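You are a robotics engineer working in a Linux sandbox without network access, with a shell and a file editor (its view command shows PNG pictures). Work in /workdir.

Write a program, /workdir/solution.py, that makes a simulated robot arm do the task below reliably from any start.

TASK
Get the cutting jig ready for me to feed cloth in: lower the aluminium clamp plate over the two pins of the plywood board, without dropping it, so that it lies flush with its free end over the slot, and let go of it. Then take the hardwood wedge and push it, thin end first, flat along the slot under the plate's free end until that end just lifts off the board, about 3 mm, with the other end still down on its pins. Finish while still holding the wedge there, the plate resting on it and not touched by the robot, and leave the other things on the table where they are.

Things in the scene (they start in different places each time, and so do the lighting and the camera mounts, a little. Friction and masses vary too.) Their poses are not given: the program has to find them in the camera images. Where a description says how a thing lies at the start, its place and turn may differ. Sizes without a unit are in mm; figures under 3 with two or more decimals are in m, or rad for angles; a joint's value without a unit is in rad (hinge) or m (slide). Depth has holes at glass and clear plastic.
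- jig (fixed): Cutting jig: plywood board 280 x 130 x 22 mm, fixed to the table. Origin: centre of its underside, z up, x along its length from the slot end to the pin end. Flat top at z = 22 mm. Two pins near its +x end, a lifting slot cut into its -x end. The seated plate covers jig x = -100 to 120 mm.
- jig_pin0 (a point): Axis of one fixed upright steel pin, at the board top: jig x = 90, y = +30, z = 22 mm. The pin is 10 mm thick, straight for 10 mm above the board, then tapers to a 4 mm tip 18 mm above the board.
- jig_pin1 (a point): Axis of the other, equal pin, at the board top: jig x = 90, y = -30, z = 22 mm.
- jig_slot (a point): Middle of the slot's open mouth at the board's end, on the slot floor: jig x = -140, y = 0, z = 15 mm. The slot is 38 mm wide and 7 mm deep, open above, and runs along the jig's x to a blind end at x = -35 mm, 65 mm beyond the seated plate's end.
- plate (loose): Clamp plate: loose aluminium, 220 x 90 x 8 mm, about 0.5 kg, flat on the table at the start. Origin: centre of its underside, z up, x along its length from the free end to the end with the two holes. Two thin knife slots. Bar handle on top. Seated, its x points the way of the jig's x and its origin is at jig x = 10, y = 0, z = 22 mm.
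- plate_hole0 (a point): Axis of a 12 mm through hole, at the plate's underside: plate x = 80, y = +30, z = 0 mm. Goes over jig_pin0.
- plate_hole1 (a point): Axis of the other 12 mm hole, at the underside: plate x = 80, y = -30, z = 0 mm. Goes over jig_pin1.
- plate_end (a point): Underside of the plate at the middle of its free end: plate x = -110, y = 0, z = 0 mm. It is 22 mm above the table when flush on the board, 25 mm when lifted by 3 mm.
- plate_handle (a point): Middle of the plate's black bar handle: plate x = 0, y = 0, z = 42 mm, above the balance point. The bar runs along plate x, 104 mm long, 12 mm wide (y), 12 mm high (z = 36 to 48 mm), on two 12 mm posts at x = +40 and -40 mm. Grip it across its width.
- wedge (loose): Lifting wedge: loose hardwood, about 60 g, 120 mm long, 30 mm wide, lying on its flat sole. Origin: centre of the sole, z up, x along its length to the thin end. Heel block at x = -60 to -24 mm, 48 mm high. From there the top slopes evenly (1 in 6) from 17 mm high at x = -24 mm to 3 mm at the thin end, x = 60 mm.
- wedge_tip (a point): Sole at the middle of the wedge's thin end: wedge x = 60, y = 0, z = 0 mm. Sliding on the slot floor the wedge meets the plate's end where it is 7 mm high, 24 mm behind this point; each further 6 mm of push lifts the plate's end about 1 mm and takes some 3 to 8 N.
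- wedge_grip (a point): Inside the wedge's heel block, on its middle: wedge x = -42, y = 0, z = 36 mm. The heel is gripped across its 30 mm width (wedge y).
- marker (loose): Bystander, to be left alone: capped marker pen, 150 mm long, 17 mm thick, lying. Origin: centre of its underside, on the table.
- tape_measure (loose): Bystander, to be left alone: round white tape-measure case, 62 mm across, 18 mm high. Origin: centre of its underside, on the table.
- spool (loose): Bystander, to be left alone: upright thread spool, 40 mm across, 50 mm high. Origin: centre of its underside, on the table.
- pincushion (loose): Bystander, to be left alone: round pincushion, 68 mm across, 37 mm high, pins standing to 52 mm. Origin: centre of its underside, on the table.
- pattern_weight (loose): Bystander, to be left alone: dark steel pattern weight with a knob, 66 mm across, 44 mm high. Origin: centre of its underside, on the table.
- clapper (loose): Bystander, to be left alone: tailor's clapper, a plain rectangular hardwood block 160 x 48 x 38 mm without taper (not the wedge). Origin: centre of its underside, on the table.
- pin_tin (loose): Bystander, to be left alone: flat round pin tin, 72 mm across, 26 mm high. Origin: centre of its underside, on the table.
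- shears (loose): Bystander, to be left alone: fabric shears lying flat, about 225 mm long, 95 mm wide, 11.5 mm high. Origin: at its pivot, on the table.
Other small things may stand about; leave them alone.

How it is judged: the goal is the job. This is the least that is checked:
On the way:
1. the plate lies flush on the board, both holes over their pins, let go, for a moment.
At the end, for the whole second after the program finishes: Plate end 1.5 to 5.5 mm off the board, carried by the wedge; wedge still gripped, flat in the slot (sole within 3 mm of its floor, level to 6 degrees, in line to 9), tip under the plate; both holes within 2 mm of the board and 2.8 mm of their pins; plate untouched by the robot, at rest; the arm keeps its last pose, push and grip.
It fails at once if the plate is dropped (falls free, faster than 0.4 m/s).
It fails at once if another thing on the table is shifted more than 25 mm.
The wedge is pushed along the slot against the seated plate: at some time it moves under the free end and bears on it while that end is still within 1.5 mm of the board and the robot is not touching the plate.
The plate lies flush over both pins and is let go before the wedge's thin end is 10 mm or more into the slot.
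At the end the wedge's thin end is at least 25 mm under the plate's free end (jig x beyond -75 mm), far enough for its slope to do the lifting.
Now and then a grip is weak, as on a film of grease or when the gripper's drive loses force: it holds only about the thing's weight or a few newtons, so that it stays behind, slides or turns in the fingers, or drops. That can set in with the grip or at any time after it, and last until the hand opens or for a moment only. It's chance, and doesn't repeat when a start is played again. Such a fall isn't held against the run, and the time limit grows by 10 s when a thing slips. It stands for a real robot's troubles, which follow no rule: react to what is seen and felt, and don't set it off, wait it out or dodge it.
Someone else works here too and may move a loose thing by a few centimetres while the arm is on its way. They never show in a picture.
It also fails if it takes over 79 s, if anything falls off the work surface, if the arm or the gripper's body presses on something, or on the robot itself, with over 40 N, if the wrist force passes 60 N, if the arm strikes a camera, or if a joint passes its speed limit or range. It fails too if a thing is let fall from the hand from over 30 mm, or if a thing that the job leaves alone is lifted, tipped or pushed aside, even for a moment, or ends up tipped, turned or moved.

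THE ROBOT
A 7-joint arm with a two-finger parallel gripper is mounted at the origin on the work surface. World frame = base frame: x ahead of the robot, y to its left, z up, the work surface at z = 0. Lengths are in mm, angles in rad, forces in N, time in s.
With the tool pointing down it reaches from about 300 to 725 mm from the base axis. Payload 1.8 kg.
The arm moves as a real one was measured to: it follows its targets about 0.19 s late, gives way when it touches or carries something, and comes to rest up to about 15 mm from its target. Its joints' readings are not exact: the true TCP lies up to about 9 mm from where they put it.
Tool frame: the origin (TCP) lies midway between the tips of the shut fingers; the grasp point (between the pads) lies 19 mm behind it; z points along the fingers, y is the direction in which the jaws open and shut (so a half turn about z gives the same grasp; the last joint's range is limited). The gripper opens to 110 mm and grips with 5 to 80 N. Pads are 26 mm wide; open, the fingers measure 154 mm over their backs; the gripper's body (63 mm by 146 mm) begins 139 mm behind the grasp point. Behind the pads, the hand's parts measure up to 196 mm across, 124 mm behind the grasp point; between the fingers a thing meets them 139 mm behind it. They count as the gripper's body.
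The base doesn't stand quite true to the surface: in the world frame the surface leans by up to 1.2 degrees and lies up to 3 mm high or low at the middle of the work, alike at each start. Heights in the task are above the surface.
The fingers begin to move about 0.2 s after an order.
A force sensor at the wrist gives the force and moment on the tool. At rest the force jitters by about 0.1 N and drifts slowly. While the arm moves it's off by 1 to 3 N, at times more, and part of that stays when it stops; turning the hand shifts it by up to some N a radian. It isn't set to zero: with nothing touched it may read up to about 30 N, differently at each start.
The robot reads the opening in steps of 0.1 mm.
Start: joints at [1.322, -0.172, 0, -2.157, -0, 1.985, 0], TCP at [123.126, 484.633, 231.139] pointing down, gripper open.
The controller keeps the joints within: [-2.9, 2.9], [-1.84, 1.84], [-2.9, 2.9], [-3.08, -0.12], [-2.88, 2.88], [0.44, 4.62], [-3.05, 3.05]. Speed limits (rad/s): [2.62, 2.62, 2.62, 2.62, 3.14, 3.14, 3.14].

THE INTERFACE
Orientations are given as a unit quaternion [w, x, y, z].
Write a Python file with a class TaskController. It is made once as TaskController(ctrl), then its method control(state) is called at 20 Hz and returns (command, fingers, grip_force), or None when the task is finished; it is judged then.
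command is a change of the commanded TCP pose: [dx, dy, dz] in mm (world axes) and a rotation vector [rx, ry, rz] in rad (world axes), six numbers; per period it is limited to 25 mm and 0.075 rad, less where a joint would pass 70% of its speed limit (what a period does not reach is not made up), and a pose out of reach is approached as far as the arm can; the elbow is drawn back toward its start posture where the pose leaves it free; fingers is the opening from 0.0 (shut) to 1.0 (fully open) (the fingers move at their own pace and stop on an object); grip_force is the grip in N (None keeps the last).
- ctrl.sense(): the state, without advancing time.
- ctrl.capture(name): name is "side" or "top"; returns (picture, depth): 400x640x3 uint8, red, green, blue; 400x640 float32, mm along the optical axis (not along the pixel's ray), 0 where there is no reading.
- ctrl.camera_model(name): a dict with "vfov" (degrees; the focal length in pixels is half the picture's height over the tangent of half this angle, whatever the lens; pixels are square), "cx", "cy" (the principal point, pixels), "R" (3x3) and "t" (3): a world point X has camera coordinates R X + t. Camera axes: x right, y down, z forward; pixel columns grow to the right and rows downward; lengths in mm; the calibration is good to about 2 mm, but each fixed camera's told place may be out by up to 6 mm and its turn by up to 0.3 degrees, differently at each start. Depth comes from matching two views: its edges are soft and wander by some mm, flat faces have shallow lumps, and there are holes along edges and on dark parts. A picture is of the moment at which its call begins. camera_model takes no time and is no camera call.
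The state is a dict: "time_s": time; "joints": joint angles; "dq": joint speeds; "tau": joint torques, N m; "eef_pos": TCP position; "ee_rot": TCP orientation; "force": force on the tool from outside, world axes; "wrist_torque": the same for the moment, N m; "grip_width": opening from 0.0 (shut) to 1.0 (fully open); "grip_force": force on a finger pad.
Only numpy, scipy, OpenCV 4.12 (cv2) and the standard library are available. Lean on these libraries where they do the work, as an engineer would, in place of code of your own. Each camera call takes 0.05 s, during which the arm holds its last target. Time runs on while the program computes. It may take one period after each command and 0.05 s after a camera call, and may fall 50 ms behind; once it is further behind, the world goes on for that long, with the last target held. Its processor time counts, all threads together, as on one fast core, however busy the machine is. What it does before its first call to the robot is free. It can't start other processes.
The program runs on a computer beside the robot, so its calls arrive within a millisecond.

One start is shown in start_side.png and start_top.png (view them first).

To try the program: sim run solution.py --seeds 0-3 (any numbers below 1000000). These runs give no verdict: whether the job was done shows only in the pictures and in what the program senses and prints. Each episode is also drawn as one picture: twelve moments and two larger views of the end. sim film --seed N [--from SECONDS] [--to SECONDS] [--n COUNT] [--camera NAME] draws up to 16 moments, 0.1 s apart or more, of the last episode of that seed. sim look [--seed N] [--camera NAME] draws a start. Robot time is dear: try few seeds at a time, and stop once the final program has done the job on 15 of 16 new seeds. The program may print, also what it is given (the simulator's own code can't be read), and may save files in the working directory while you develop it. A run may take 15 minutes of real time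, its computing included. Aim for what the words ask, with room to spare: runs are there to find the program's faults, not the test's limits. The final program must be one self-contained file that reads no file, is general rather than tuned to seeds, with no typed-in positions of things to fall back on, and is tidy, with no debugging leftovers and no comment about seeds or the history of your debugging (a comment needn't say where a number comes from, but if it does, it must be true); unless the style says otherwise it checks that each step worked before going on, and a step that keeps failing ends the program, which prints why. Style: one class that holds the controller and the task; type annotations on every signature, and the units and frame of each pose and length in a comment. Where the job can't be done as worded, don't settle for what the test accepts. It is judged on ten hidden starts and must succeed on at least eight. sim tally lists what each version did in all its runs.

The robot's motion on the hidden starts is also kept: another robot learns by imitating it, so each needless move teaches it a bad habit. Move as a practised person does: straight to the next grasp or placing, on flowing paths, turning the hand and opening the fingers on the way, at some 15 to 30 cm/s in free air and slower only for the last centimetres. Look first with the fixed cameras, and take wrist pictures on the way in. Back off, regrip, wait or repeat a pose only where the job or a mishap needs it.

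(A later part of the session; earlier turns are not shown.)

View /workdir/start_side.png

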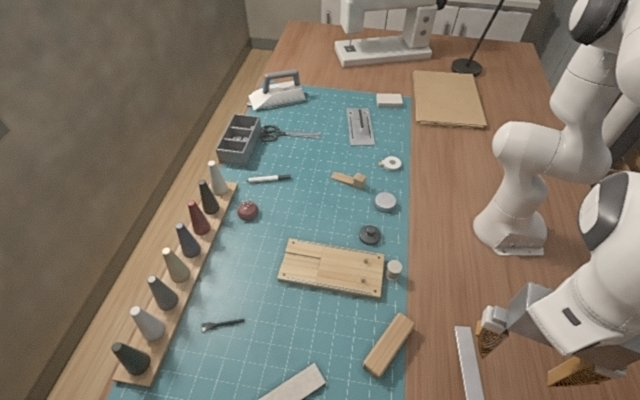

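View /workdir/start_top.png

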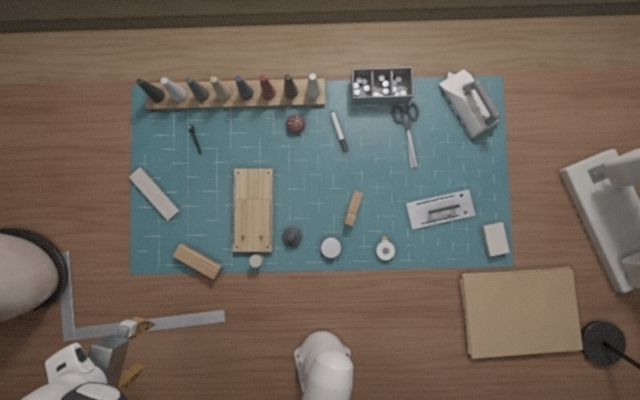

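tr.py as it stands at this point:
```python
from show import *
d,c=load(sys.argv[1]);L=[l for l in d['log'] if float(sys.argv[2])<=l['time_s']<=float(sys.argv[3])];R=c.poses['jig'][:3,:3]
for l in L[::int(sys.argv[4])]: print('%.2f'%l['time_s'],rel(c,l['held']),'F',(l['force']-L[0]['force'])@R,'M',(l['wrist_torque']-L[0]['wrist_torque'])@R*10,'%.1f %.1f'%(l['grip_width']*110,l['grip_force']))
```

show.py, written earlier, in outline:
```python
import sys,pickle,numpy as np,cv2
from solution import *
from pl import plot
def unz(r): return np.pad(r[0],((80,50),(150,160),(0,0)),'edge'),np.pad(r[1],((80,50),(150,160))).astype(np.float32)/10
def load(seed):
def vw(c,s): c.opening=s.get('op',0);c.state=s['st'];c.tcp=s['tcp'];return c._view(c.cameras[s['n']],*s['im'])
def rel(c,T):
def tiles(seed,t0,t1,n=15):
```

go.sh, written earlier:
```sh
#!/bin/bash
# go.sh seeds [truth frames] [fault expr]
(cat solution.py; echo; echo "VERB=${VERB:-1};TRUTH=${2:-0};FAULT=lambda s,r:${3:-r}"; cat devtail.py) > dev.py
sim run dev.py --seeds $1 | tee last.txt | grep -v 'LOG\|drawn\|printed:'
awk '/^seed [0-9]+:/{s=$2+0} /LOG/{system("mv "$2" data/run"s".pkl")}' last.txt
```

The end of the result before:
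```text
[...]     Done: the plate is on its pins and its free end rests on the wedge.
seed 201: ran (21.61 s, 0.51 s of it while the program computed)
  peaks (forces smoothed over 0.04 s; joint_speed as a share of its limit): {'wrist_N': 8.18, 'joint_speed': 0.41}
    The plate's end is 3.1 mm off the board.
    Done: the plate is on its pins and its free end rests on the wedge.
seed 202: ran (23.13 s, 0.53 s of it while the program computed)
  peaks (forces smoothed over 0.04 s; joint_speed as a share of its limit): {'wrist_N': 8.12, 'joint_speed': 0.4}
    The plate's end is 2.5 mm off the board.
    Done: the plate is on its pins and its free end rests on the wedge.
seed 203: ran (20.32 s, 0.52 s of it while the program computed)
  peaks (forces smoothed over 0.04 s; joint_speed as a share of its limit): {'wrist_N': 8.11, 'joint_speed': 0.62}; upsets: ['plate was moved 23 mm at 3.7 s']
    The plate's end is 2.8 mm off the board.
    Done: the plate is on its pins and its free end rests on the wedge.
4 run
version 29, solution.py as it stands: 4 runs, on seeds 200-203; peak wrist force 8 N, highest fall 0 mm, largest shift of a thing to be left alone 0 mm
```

```bash
cd /workdir && sim run solution.py --seeds 204-209 | grep -v 'drawn\|printed'; sim tally | tail -1
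```

```text
seed 204: ran (24.67 s, 0.57 s of it while the program computed)
  peaks (forces smoothed over 0.04 s; joint_speed as a share of its limit): {'wrist_N': 8.4, 'joint_speed': 0.59}
    The plate's end is 2.7 mm off the board.
    Done: the plate is on its pins and its free end rests on the wedge.
seed 205: ran (23.58 s, 0.58 s of it while the program computed)
  peaks (forces smoothed over 0.04 s; joint_speed as a share of its limit): {'wrist_N': 8.51, 'joint_speed': 0.57}; upsets: ['plate was moved 21 mm at 3.5 s']
    The plate's end is 4.5 mm off the board.
    Done: the plate is on its pins and its free end rests on the wedge.
seed 206: ran (21.17 s, 0.53 s of it while the program computed)
  peaks (forces smoothed over 0.04 s; joint_speed as a share of its limit): {'wrist_N': 9.79, 'joint_speed': 0.58}; upsets: ['plate was moved 22 mm at 3.8 s']
    The plate's end is 3.6 mm off the board.
    Done: the plate is on its pins and its free end rests on the wedge.
seed 207: ran (37.54 s, 0.59 s of it while the program computed)
  peaks (forces smoothed over 0.04 s; joint_speed as a share of its limit): {'wrist_N': 9.31, 'joint_speed': 0.48}; upsets: ['plate was moved 16 mm at 3.8 s']
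    The wedge, attempt 1 (19.8 s): it is blocked in the slot
    The plate's end is 4.4 mm off the board.
    Done: the plate is on its pins and its free end rests on the wedge.
seed 208: ran (21.12 s, 0.52 s of it while the program computed)
  peaks (forces smoothed over 0.04 s; joint_speed as a share of its limit): {'wrist_N': 8.47, 'joint_speed': 0.38}
    The plate's end is 3.0 mm off the board.
    Done: the plate is on its pins and its free end rests on the wedge.
seed 209: ran (21.4 s, 0.55 s of it while the program computed)
  peaks (forces smoothed over 0.04 s; joint_speed as a share of its limit): {'wrist_N': 8.43, 'joint_speed': 0.33}
    The plate's end is 3.1 mm off the board.
    Done: the plate is on its pins and its free end rests on the wedge.
6 run
version 29, solution.py as it stands: 10 runs, on seeds 200-209; peak wrist force 10 N, highest fall 0 mm, largest shift of a thing to be left alone 0 mm
```

```bash
cd /workdir && sim film --seed 207 --from 17.6 --to 20.2 --n 6 --camera side; VERB=2 ./go.sh 207; python3 chk.py 207; python3 tr.py 207 17.4 21.5 2; python3 - <<'E'
import cv2,glob
from show import *
o=tiles(207,16.5,22,10);save(o)
E
```

View /workdir/pics/z.png

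```text
picture: /workdir/pics/part_4_207.png
seed 207: ran (23.52 s, 0.53 s of it while the program computed)
  peaks (forces smoothed over 0.04 s; joint_speed as a share of its limit): {'wrist_N': 8.36, 'joint_speed': 0.48}; upsets: ['plate was moved 16 mm at 3.8 s']
      4.62 follow plate side 57.9
      4.92 follow plate side 45.3
      6.62 picked plate [-104.   583.3    0.  -114.1    0.    -0. ] kin [-104.   583.3    0.  -114.1    0.    -0. ] w 9.3
      10.07 hover plate [10.3  0.3 50.9 -0.1 -0.1 -0. ] kin [12.2  1.7 49.2 -0.1 -0.1 -0.1] w 9.3
      11.18 down plate [ 9.3 -1.2 23.2  0.1  0.2  0. ] kin [11.2  0.1 21.5  0.1  0.2 -0. ] w 9.3
      11.18 release plate [ 9.5 -1.1 23.3 -0.8  0.3 -0.3] kin [12.9 -1.  21.5  0.1  0.2 -0. ] w 9.3
      14.53 picked wedge [ -9.2 196.2   0.  128.2  -0.    0.1] kin [ -9.2 196.2   0.  128.2  -0.    0.1] w 27.7
      17.98 hover wedge [-179.2   -5.1   36.6    7.6    0.     0.2] kin [-180.9   -4.3   36.8    7.7    0.     0.2] w 28.5
      18.77 down wedge [-178.9   -6.9   17.2    8.     0.1    0. ] kin [-180.6   -6.1   17.4    8.     0.1    0. ] w 28.6
      21.38 pushed [-116.6    0.1   15.6   -0.     0.    -0.1] kin [-120.     1.1   15.8    0.     0.    -0.1] w 28.6
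    The plate's end is 2.5 mm off the board.
    Done: the plate is on its pins and its free end rests on the wedge.
      cal [-1.6  1.4 -0. ] [-119.    14.     0.    19.    -7.2]
1 run
207 t 21.4 lift 2.2 holes [90.7 -2.3 22.1 -0.3] grip 25 bystanders 9 max px [0.2 1. ] q7 2.66
17.43 [-174.2   -2.1   65.8   10.3   -0.1    0.1] F [0. 0. 0.] M [0. 0. 0.] 28.5 25.3
17.52 [-177.6   -6.1   61.8    8.6   -0.1    0.1] F [-0.1 -0.8  0.4] M [-0.9  2.   0.1] 28.5 25.3
17.68 [-179.6   -6.5   53.2    7.8   -0.1    0.2] F [-0.2  0.2  0. ] M [-0.1 -0.5  0. ] 28.5 25.3
17.77 [-180.    -5.9   46.7    7.7   -0.     0.3] F [ 0.1  0.2 -0.8] M [-0.  -0.4 -0.1] 28.5 25.3
17.93 [-179.4   -4.7   38.7    7.6    0.     0.3] F [ 0.7  0.4 -0.3] M [ 0.4 -0.6  0. ] 28.5 25.3
18.02 [-179.    -5.5   34.9    7.6    0.     0.1] F [ 0.3  0.4 -0.2] M [ 0.2 -0.7  0. ] 28.5 25.3
18.12 [-179.1   -5.7   32.8    7.7    0.     0.1] F [-0.   0.1  0. ] M [ 0.2 -0.3 -0. ] 28.5 25.3
18.23 [-178.4   -5.8   31.4    7.9   -0.1    0.1] F [ 0.4 -0.   0.2] M [ 0.1 -0.4 -0. ] 28.5 25.3
18.32 [-178.    -6.    29.9    7.9   -0.1    0.1] F [ 0.4  0.2 -0.1] M [ 0.2 -0.5  0. ] 28.5 25.3
18.43 [-178.3   -6.1   27.5    8.    -0.1    0.1] F [-0.1  0.  -0.2] M [ 0.3 -0.3 -0. ] 28.5 25.3
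18.52 [-178.5   -6.1   24.2    8.    -0.     0.1] F [ 0.4  0.  -0. ] M [ 0.2 -0.3 -0. ] 28.5 25.3
18.62 [-178.4   -6.2   20.6    8.    -0.     0.1] F [ 0.4  0.2 -0.2] M [ 0.3 -0.5 -0.1] 28.5 25.3
18.73 [-178.6   -6.7   17.7    8.     0.     0.1] F [0.5 0.  2. ] M [ 0.4 -1.6 -0. ] 28.5 25.3
18.82 [-179.1   -7.1   17.2    8.     0.1    0. ] F [0.6 0.1 2.1] M [ 0.1 -1.5  0. ] 28.6 25.3
18.93 [-179.2   -7.3   17.3    8.     0.1    0. ] F [0.6 0.  0.8] M [-0.  -1.2 -0. ] 28.6 25.3
19.02 [-179.1   -7.    17.5    7.9    0.1    0. ] F [ 0.  -0.1  0.1] M [-0. -0. -0.] 28.6 25.3
19.12 [-178.1   -6.8   17.4    7.9    0.1    0.1] F [0.  0.1 0.2] M [-0.1  0.2 -0. ] 28.6 25.3
19.23 [-176.4   -6.5   17.3    7.9    0.1    0.1] F [-0.5  0.4  0.3] M [0.1 0.2 0.1] 28.6 25.3
19.32 [-173.4   -6.5   17.2    7.8    0.1    0.2] F [-0.3 -0.1  0. ] M [ 0.1 -0.   0. ] 28.6 25.3
19.43 [-169.5   -6.6   17.1    7.6    0.1    0.2] F [ 0.1 -0.1 -0.1] M [-0.  -0.4  0.1] 28.6 25.3
19.52 [-165.7   -6.2   17.1    7.3    0.1    0.1] F [ 0.1 -0.  -0.2] M [ 0.  -0.5 -0.1] 28.6 25.3
19.62 [-162.3   -5.1   17.3    6.8    0.     0.1] F [ 0.   0.5 -0.1] M [ 0.2 -0.5 -0.1] 28.6 25.3
19.73 [-159.1   -4.    17.3    6.4    0.     0.2] F [0.1 0.4 0.3] M [ 0.3 -0.5 -0.1] 28.6 25.3
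19.82 [-155.9   -3.7   17.2    5.9    0.     0.2] F [ 0.1  0.2 -0.1] M [ 0.2 -0.3 -0. ] 28.6 25.3
19.93 [-152.6   -3.9   17.     5.5    0.     0.1] F [ 0.2 -0.  -0.2] M [ 0.  -0.4 -0.1] 28.6 25.3
20.02 [-149.3   -3.6   16.8    5.1    0.     0.1] F [-0.1 -0.1 -0.2] M [ 0.  -0.4 -0.1] 28.6 25.3
20.12 [-146.2   -2.7   16.7    4.8    0.1    0.1] F [0.2 0.3 0.3] M [ 0.3 -0.3 -0.1] 28.6 25.3
20.23 [-142.8   -2.3   16.6    4.5    0.1    0.1] F [-0.  -0.   0.3] M [ 0.2 -0.3 -0. ] 28.6 25.3
20.32 [-139.3   -2.1   16.3    4.2    0.1    0.1] F [-0.4 -0.5  0.2] M [ 0.2  0.7 -0.1] 28.6 25.3
20.43 [-136.    -1.9   16.3    3.9    0.4    0. ] F [-1.7  0.1 -0.2] M [ 0.2  4.4 -0.1] 28.6 25.3
20.52 [-133.4   -1.5   16.1    3.5    0.4    0. ] F [-1.6 -0.2 -0. ] M [ 0.1  5.4 -0.1] 28.6 25.3
20.62 [-129.2   -1.2   15.8    3.     0.2    0. ] F [-1.5  0.2  0.5] M [ 0.2  5.7 -0. ] 28.6 25.3
20.73 [-126.5   -0.9   15.8    2.4    0.2    0. ] F [-1.5  0.2  0.6] M [ 0.2  5.9 -0.1] 28.6 25.3
20.82 [-124.2   -0.6   15.7    1.7    0.2    0.1] F [-1.7 -0.1  0.8] M [ 0.3  6.2 -0.1] 28.6 25.3
20.93 [-122.1   -0.5   15.7    1.1    0.2    0. ] F [-1.8 -0.3  0.9] M [ 0.1  6.2 -0.1] 28.6 25.3
21.02 [-120.3   -0.3   15.7    0.5    0.2   -0.1] F [-1.9 -0.2  1. ] M [-0.1  6.5 -0.1] 28.6 25.3
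21.12 [-118.5   -0.    15.7    0.2    0.2   -0.1] F [-1.7  0.1  1. ] M [-0.2  6.5 -0.2] 28.6 25.3
21.23 [-117.     0.1   15.6    0.     0.1   -0.1] F [-2.  -0.   1.2] M [-0.3  6.3 -0.1] 28.6 25.3
21.32 [-116.6    0.1   15.6   -0.     0.    -0.1] F [-1.4  0.2  1.9] M [ 0.9  4.9 -0.1] 28.6 25.3
```

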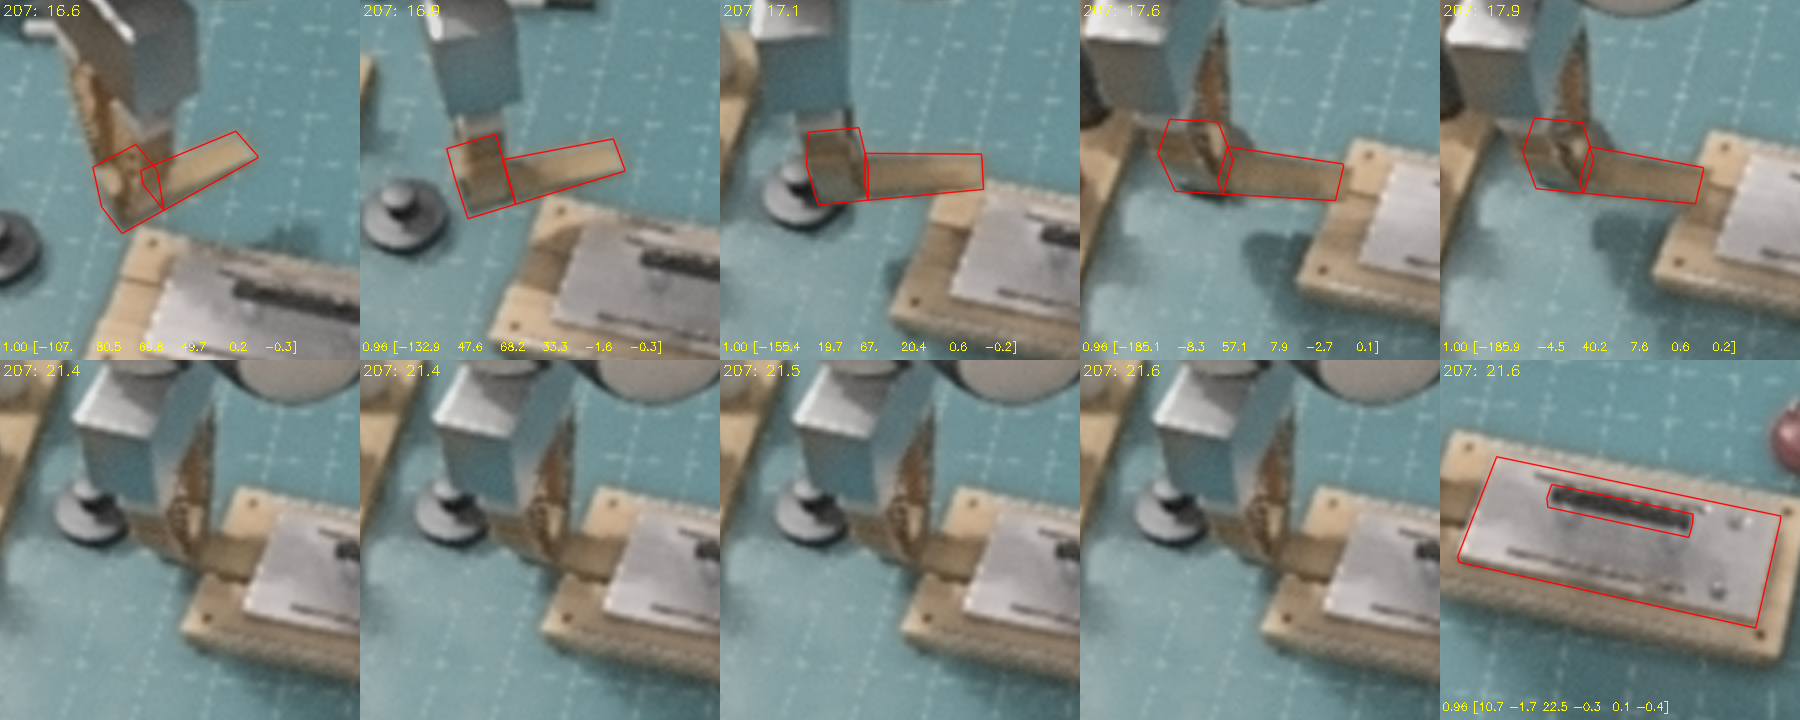

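```bash
cd /workdir && python3 - <<'E'
from show import *
save(tiles(207,3.4,6,10))
d,c=load(207);old=d['shots'][1]['fits'][-2][4][0];print(rel(c,old))
for s in d['shots']:
    if 3<s['t']<6.2:
        v=vw(c,s);print('%.2f'%s['t'],s['n'],'vis %.2f'%c._visible(v,c._apply(old,c._skeleton('plate')),[]).mean(),[(rel(c,f[1])[[0,1,3]],rel(c,f[4][0])[[0,1,3]],round(f[4][1],2),(abs(c._mark_rows(v,'plate',f[4][0])[:,6])<1.2).sum(),len(c._mark_rows(v,'plate',f[4][0]))) for f in s['fits']])
E
```

View /workdir/pics/z.png

```text
[ -87.9  587.7    0.  -113.9    0.    -0. ]
3.73 top vis 1.00 [(array([ -90.9,  588.5, -113.9]), array([ -88. ,  587.7, -113.8]), np.float64(1.0), np.int64(32), 32)]
4.03 top vis 0.29 []
4.33 side vis 0.54 []
4.62 side vis 0.79 [(array([-125.7,  540.3, -113.9]), array([-122.9,  542.5, -114.5]), np.float64(0.72), np.int64(8), 20)]
4.92 side vis 0.71 [(array([-106.6,  585.7, -114.5]), array([-103.6,  583.1, -114.1]), np.float64(1.0), np.int64(11), 20)]
5.22 side vis 0.88 [(array([-102.6,  584.3, -114.1]), array([-103. ,  583.3, -114.9]), np.float64(0.98), np.int64(12), 20)]
5.53 side vis 0.84 [(array([-102.6,  584.3, -114.1]), array([-103.5,  583.1, -114.4]), np.float64(1.0), np.int64(12), 20)]
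5.83 side vis 0.66 [(array([-102.6,  584.3, -114.1]), array([-103.9,  583.1, -114.1]), np.float64(1.0), np.int64(12), 20)]
```

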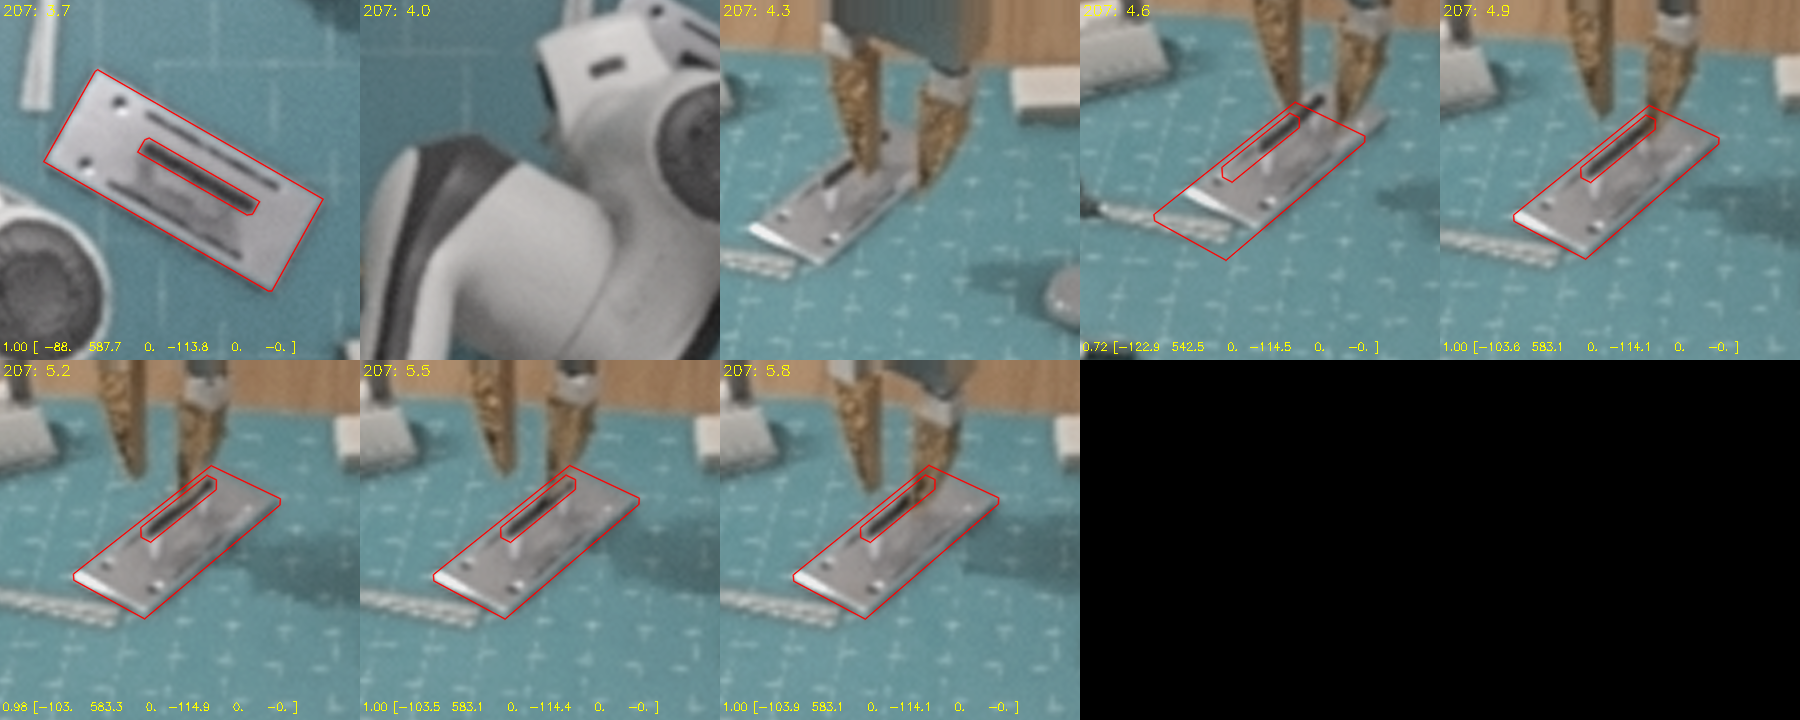

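```bash
cd /workdir && python3 - <<'E'
from show import *
G=[];B=[]
for i in (3,9,12,15,18,20,21,25,26,27,28,29,30,31,32,33,34,106,107,207):
    d,c=load(i);ev=dict(d['ev']);P={n:X for n,_,_,_,(X,_) in d['shots'][1]['fits'][-3:]}
    for k,t0 in(('plate',1),('wedge',ev['release plate']+.1)):
        fin=min(d['log'],key=lambda l:abs(l['time_s']-ev['picked '+k]))['held']
        for s in d['shots']:
            if t0<s['t']<ev['picked '+k]-.1 and s['fits']:
                X,m=s['fits'][0][4];e=min(np.linalg.norm((X-Y)[:2,3]) for Y in(P[k],fin));(G if e<11 else B).append((round(float(m),2),i,k,round(ev['picked '+k]-s['t'],1)))
print(len(G),sorted(G)[:14]);print(B)
E
```

```text
250 [(0.56, 12, 'plate', 0.8), (0.6, 30, 'plate', 1.3), (0.62, 30, 'plate', 1.6), (0.64, 30, 'plate', 0.8), (0.66, 30, 'plate', 1.0), (0.76, 12, 'plate', 1.1), (0.76, 106, 'plate', 2.5), (0.79, 12, 'plate', 1.7), (0.8, 106, 'plate', 1.9), (0.83, 27, 'plate', 2.6), (0.84, 34, 'plate', 2.6), (0.85, 12, 'plate', 2.6), (0.86, 30, 'wedge', 1.9), (0.86, 107, 'wedge', 1.2)]
[(0.3, 12, 'plate', 2.0), (0.4, 26, 'wedge', 1.0), (0.38, 30, 'plate', 2.0), (0.72, 207, 'plate', 2.0), (0.42, 207, 'wedge', 1.5), (0.44, 207, 'wedge', 1.2), (0.43, 207, 'wedge', 0.9)]
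```

```bash
cd /workdir && sim run solution.py --seeds 210-215 | grep -v 'drawn\|printed'; sim tally | tail -2; python3 - <<'E'
import cv2,glob,numpy as np,os
o=[]
for s in range(200,216):
    f=sorted(glob.glob(f'pics/film_*_{s}.png'),key=os.path.getmtime)[0];im=cv2.resize(cv2.imread(f)[860:1060,740:1000],(455,350),interpolation=cv2.INTER_CUBIC);cv2.putText(im,str(s),(5,20),0,.7,(0,255,255),2);o.append(im)
cv2.imwrite('pics/y.png',np.vstack([np.hstack(o[i:i+4]) for i in range(0,16,4)]))
E
```

View /workdir/pics/y.png

```text
seed 210: ran (23.1 s, 0.6 s of it while the program computed)
  peaks (forces smoothed over 0.04 s; joint_speed as a share of its limit): {'wrist_N': 9.78, 'joint_speed': 0.37}; upsets: ['plate was moved 23 mm at 4.0 s']
    The grip on the wedge gave way; gripping it again where the plate holds it.
    The plate's end is 2.5 mm off the board.
    Done: the plate is on its pins and its free end rests on the wedge.
seed 211: ran (22.87 s, 0.57 s of it while the program computed)
  peaks (forces smoothed over 0.04 s; joint_speed as a share of its limit): {'wrist_N': 9.2, 'joint_speed': 0.52}; upsets: ['plate was moved 22 mm at 3.6 s']
    The plate's end is 3.4 mm off the board.
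    Done: the plate is on its pins and its free end rests on the wedge.
seed 212: ran (22.12 s, 0.57 s of it while the program computed)
  peaks (forces smoothed over 0.04 s; joint_speed as a share of its limit): {'wrist_N': 9.82, 'joint_speed': 0.59}
    The plate's end is 3.4 mm off the board.
    Done: the plate is on its pins and its free end rests on the wedge.
seed 213: ran (20.8 s, 0.55 s of it while the program computed)
  peaks (forces smoothed over 0.04 s; joint_speed as a share of its limit): {'wrist_N': 6.29, 'joint_speed': 0.39}
    The plate's end is 2.6 mm off the board.
    Done: the plate is on its pins and its free end rests on the wedge.
seed 214: ran (22.74 s, 0.54 s of it while the program computed)
  peaks (forces smoothed over 0.04 s; joint_speed as a share of its limit): {'wrist_N': 7.29, 'joint_speed': 0.33}; upsets: ['plate was moved 24 mm at 3.5 s']
    The plate's end is 2.6 mm off the board.
    Done: the plate is on its pins and its free end rests on the wedge.
seed 215: ran (24.87 s, 0.52 s of it while the program computed)
  peaks (forces smoothed over 0.04 s; joint_speed as a share of its limit): {'wrist_N': 7.2, 'joint_speed': 0.59}; upsets: ['plate was moved 25 mm at 3.8 s']
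    The plate's end is 3.6 mm off the board.
    Done: the plate is on its pins and its free end rests on the wedge.
6 run
version 29, solution.py as it stands: 16 runs, on seeds 200-215; peak wrist force 10 N, highest fall 0 mm, largest shift of a thing to be left alone 0 mm
version 30, dev.py: 1 runs, on seeds 207; peak wrist force 8 N, highest fall 0 mm, largest shift of a thing to be left alone 0 mm
```

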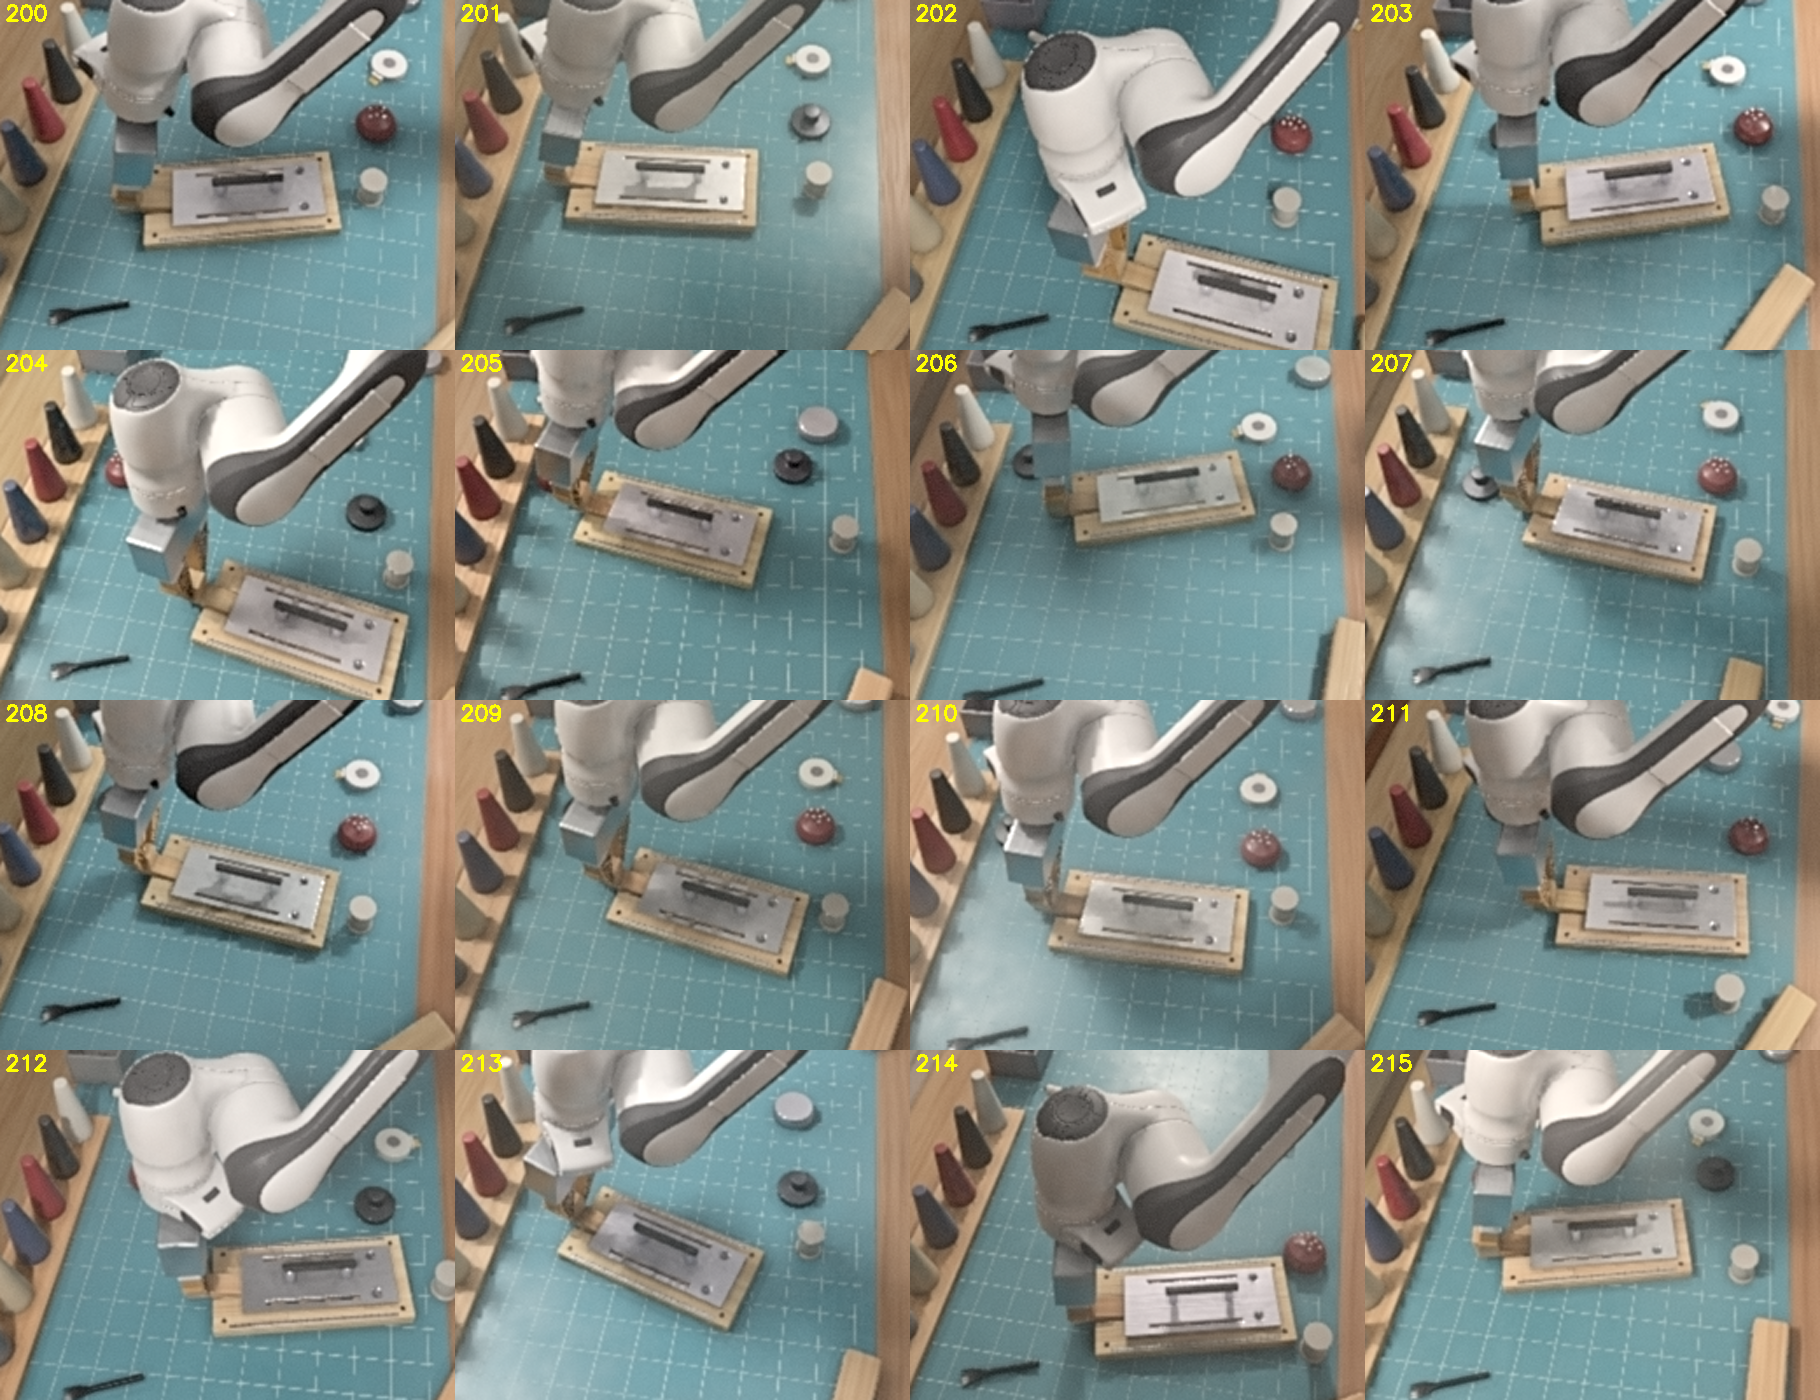

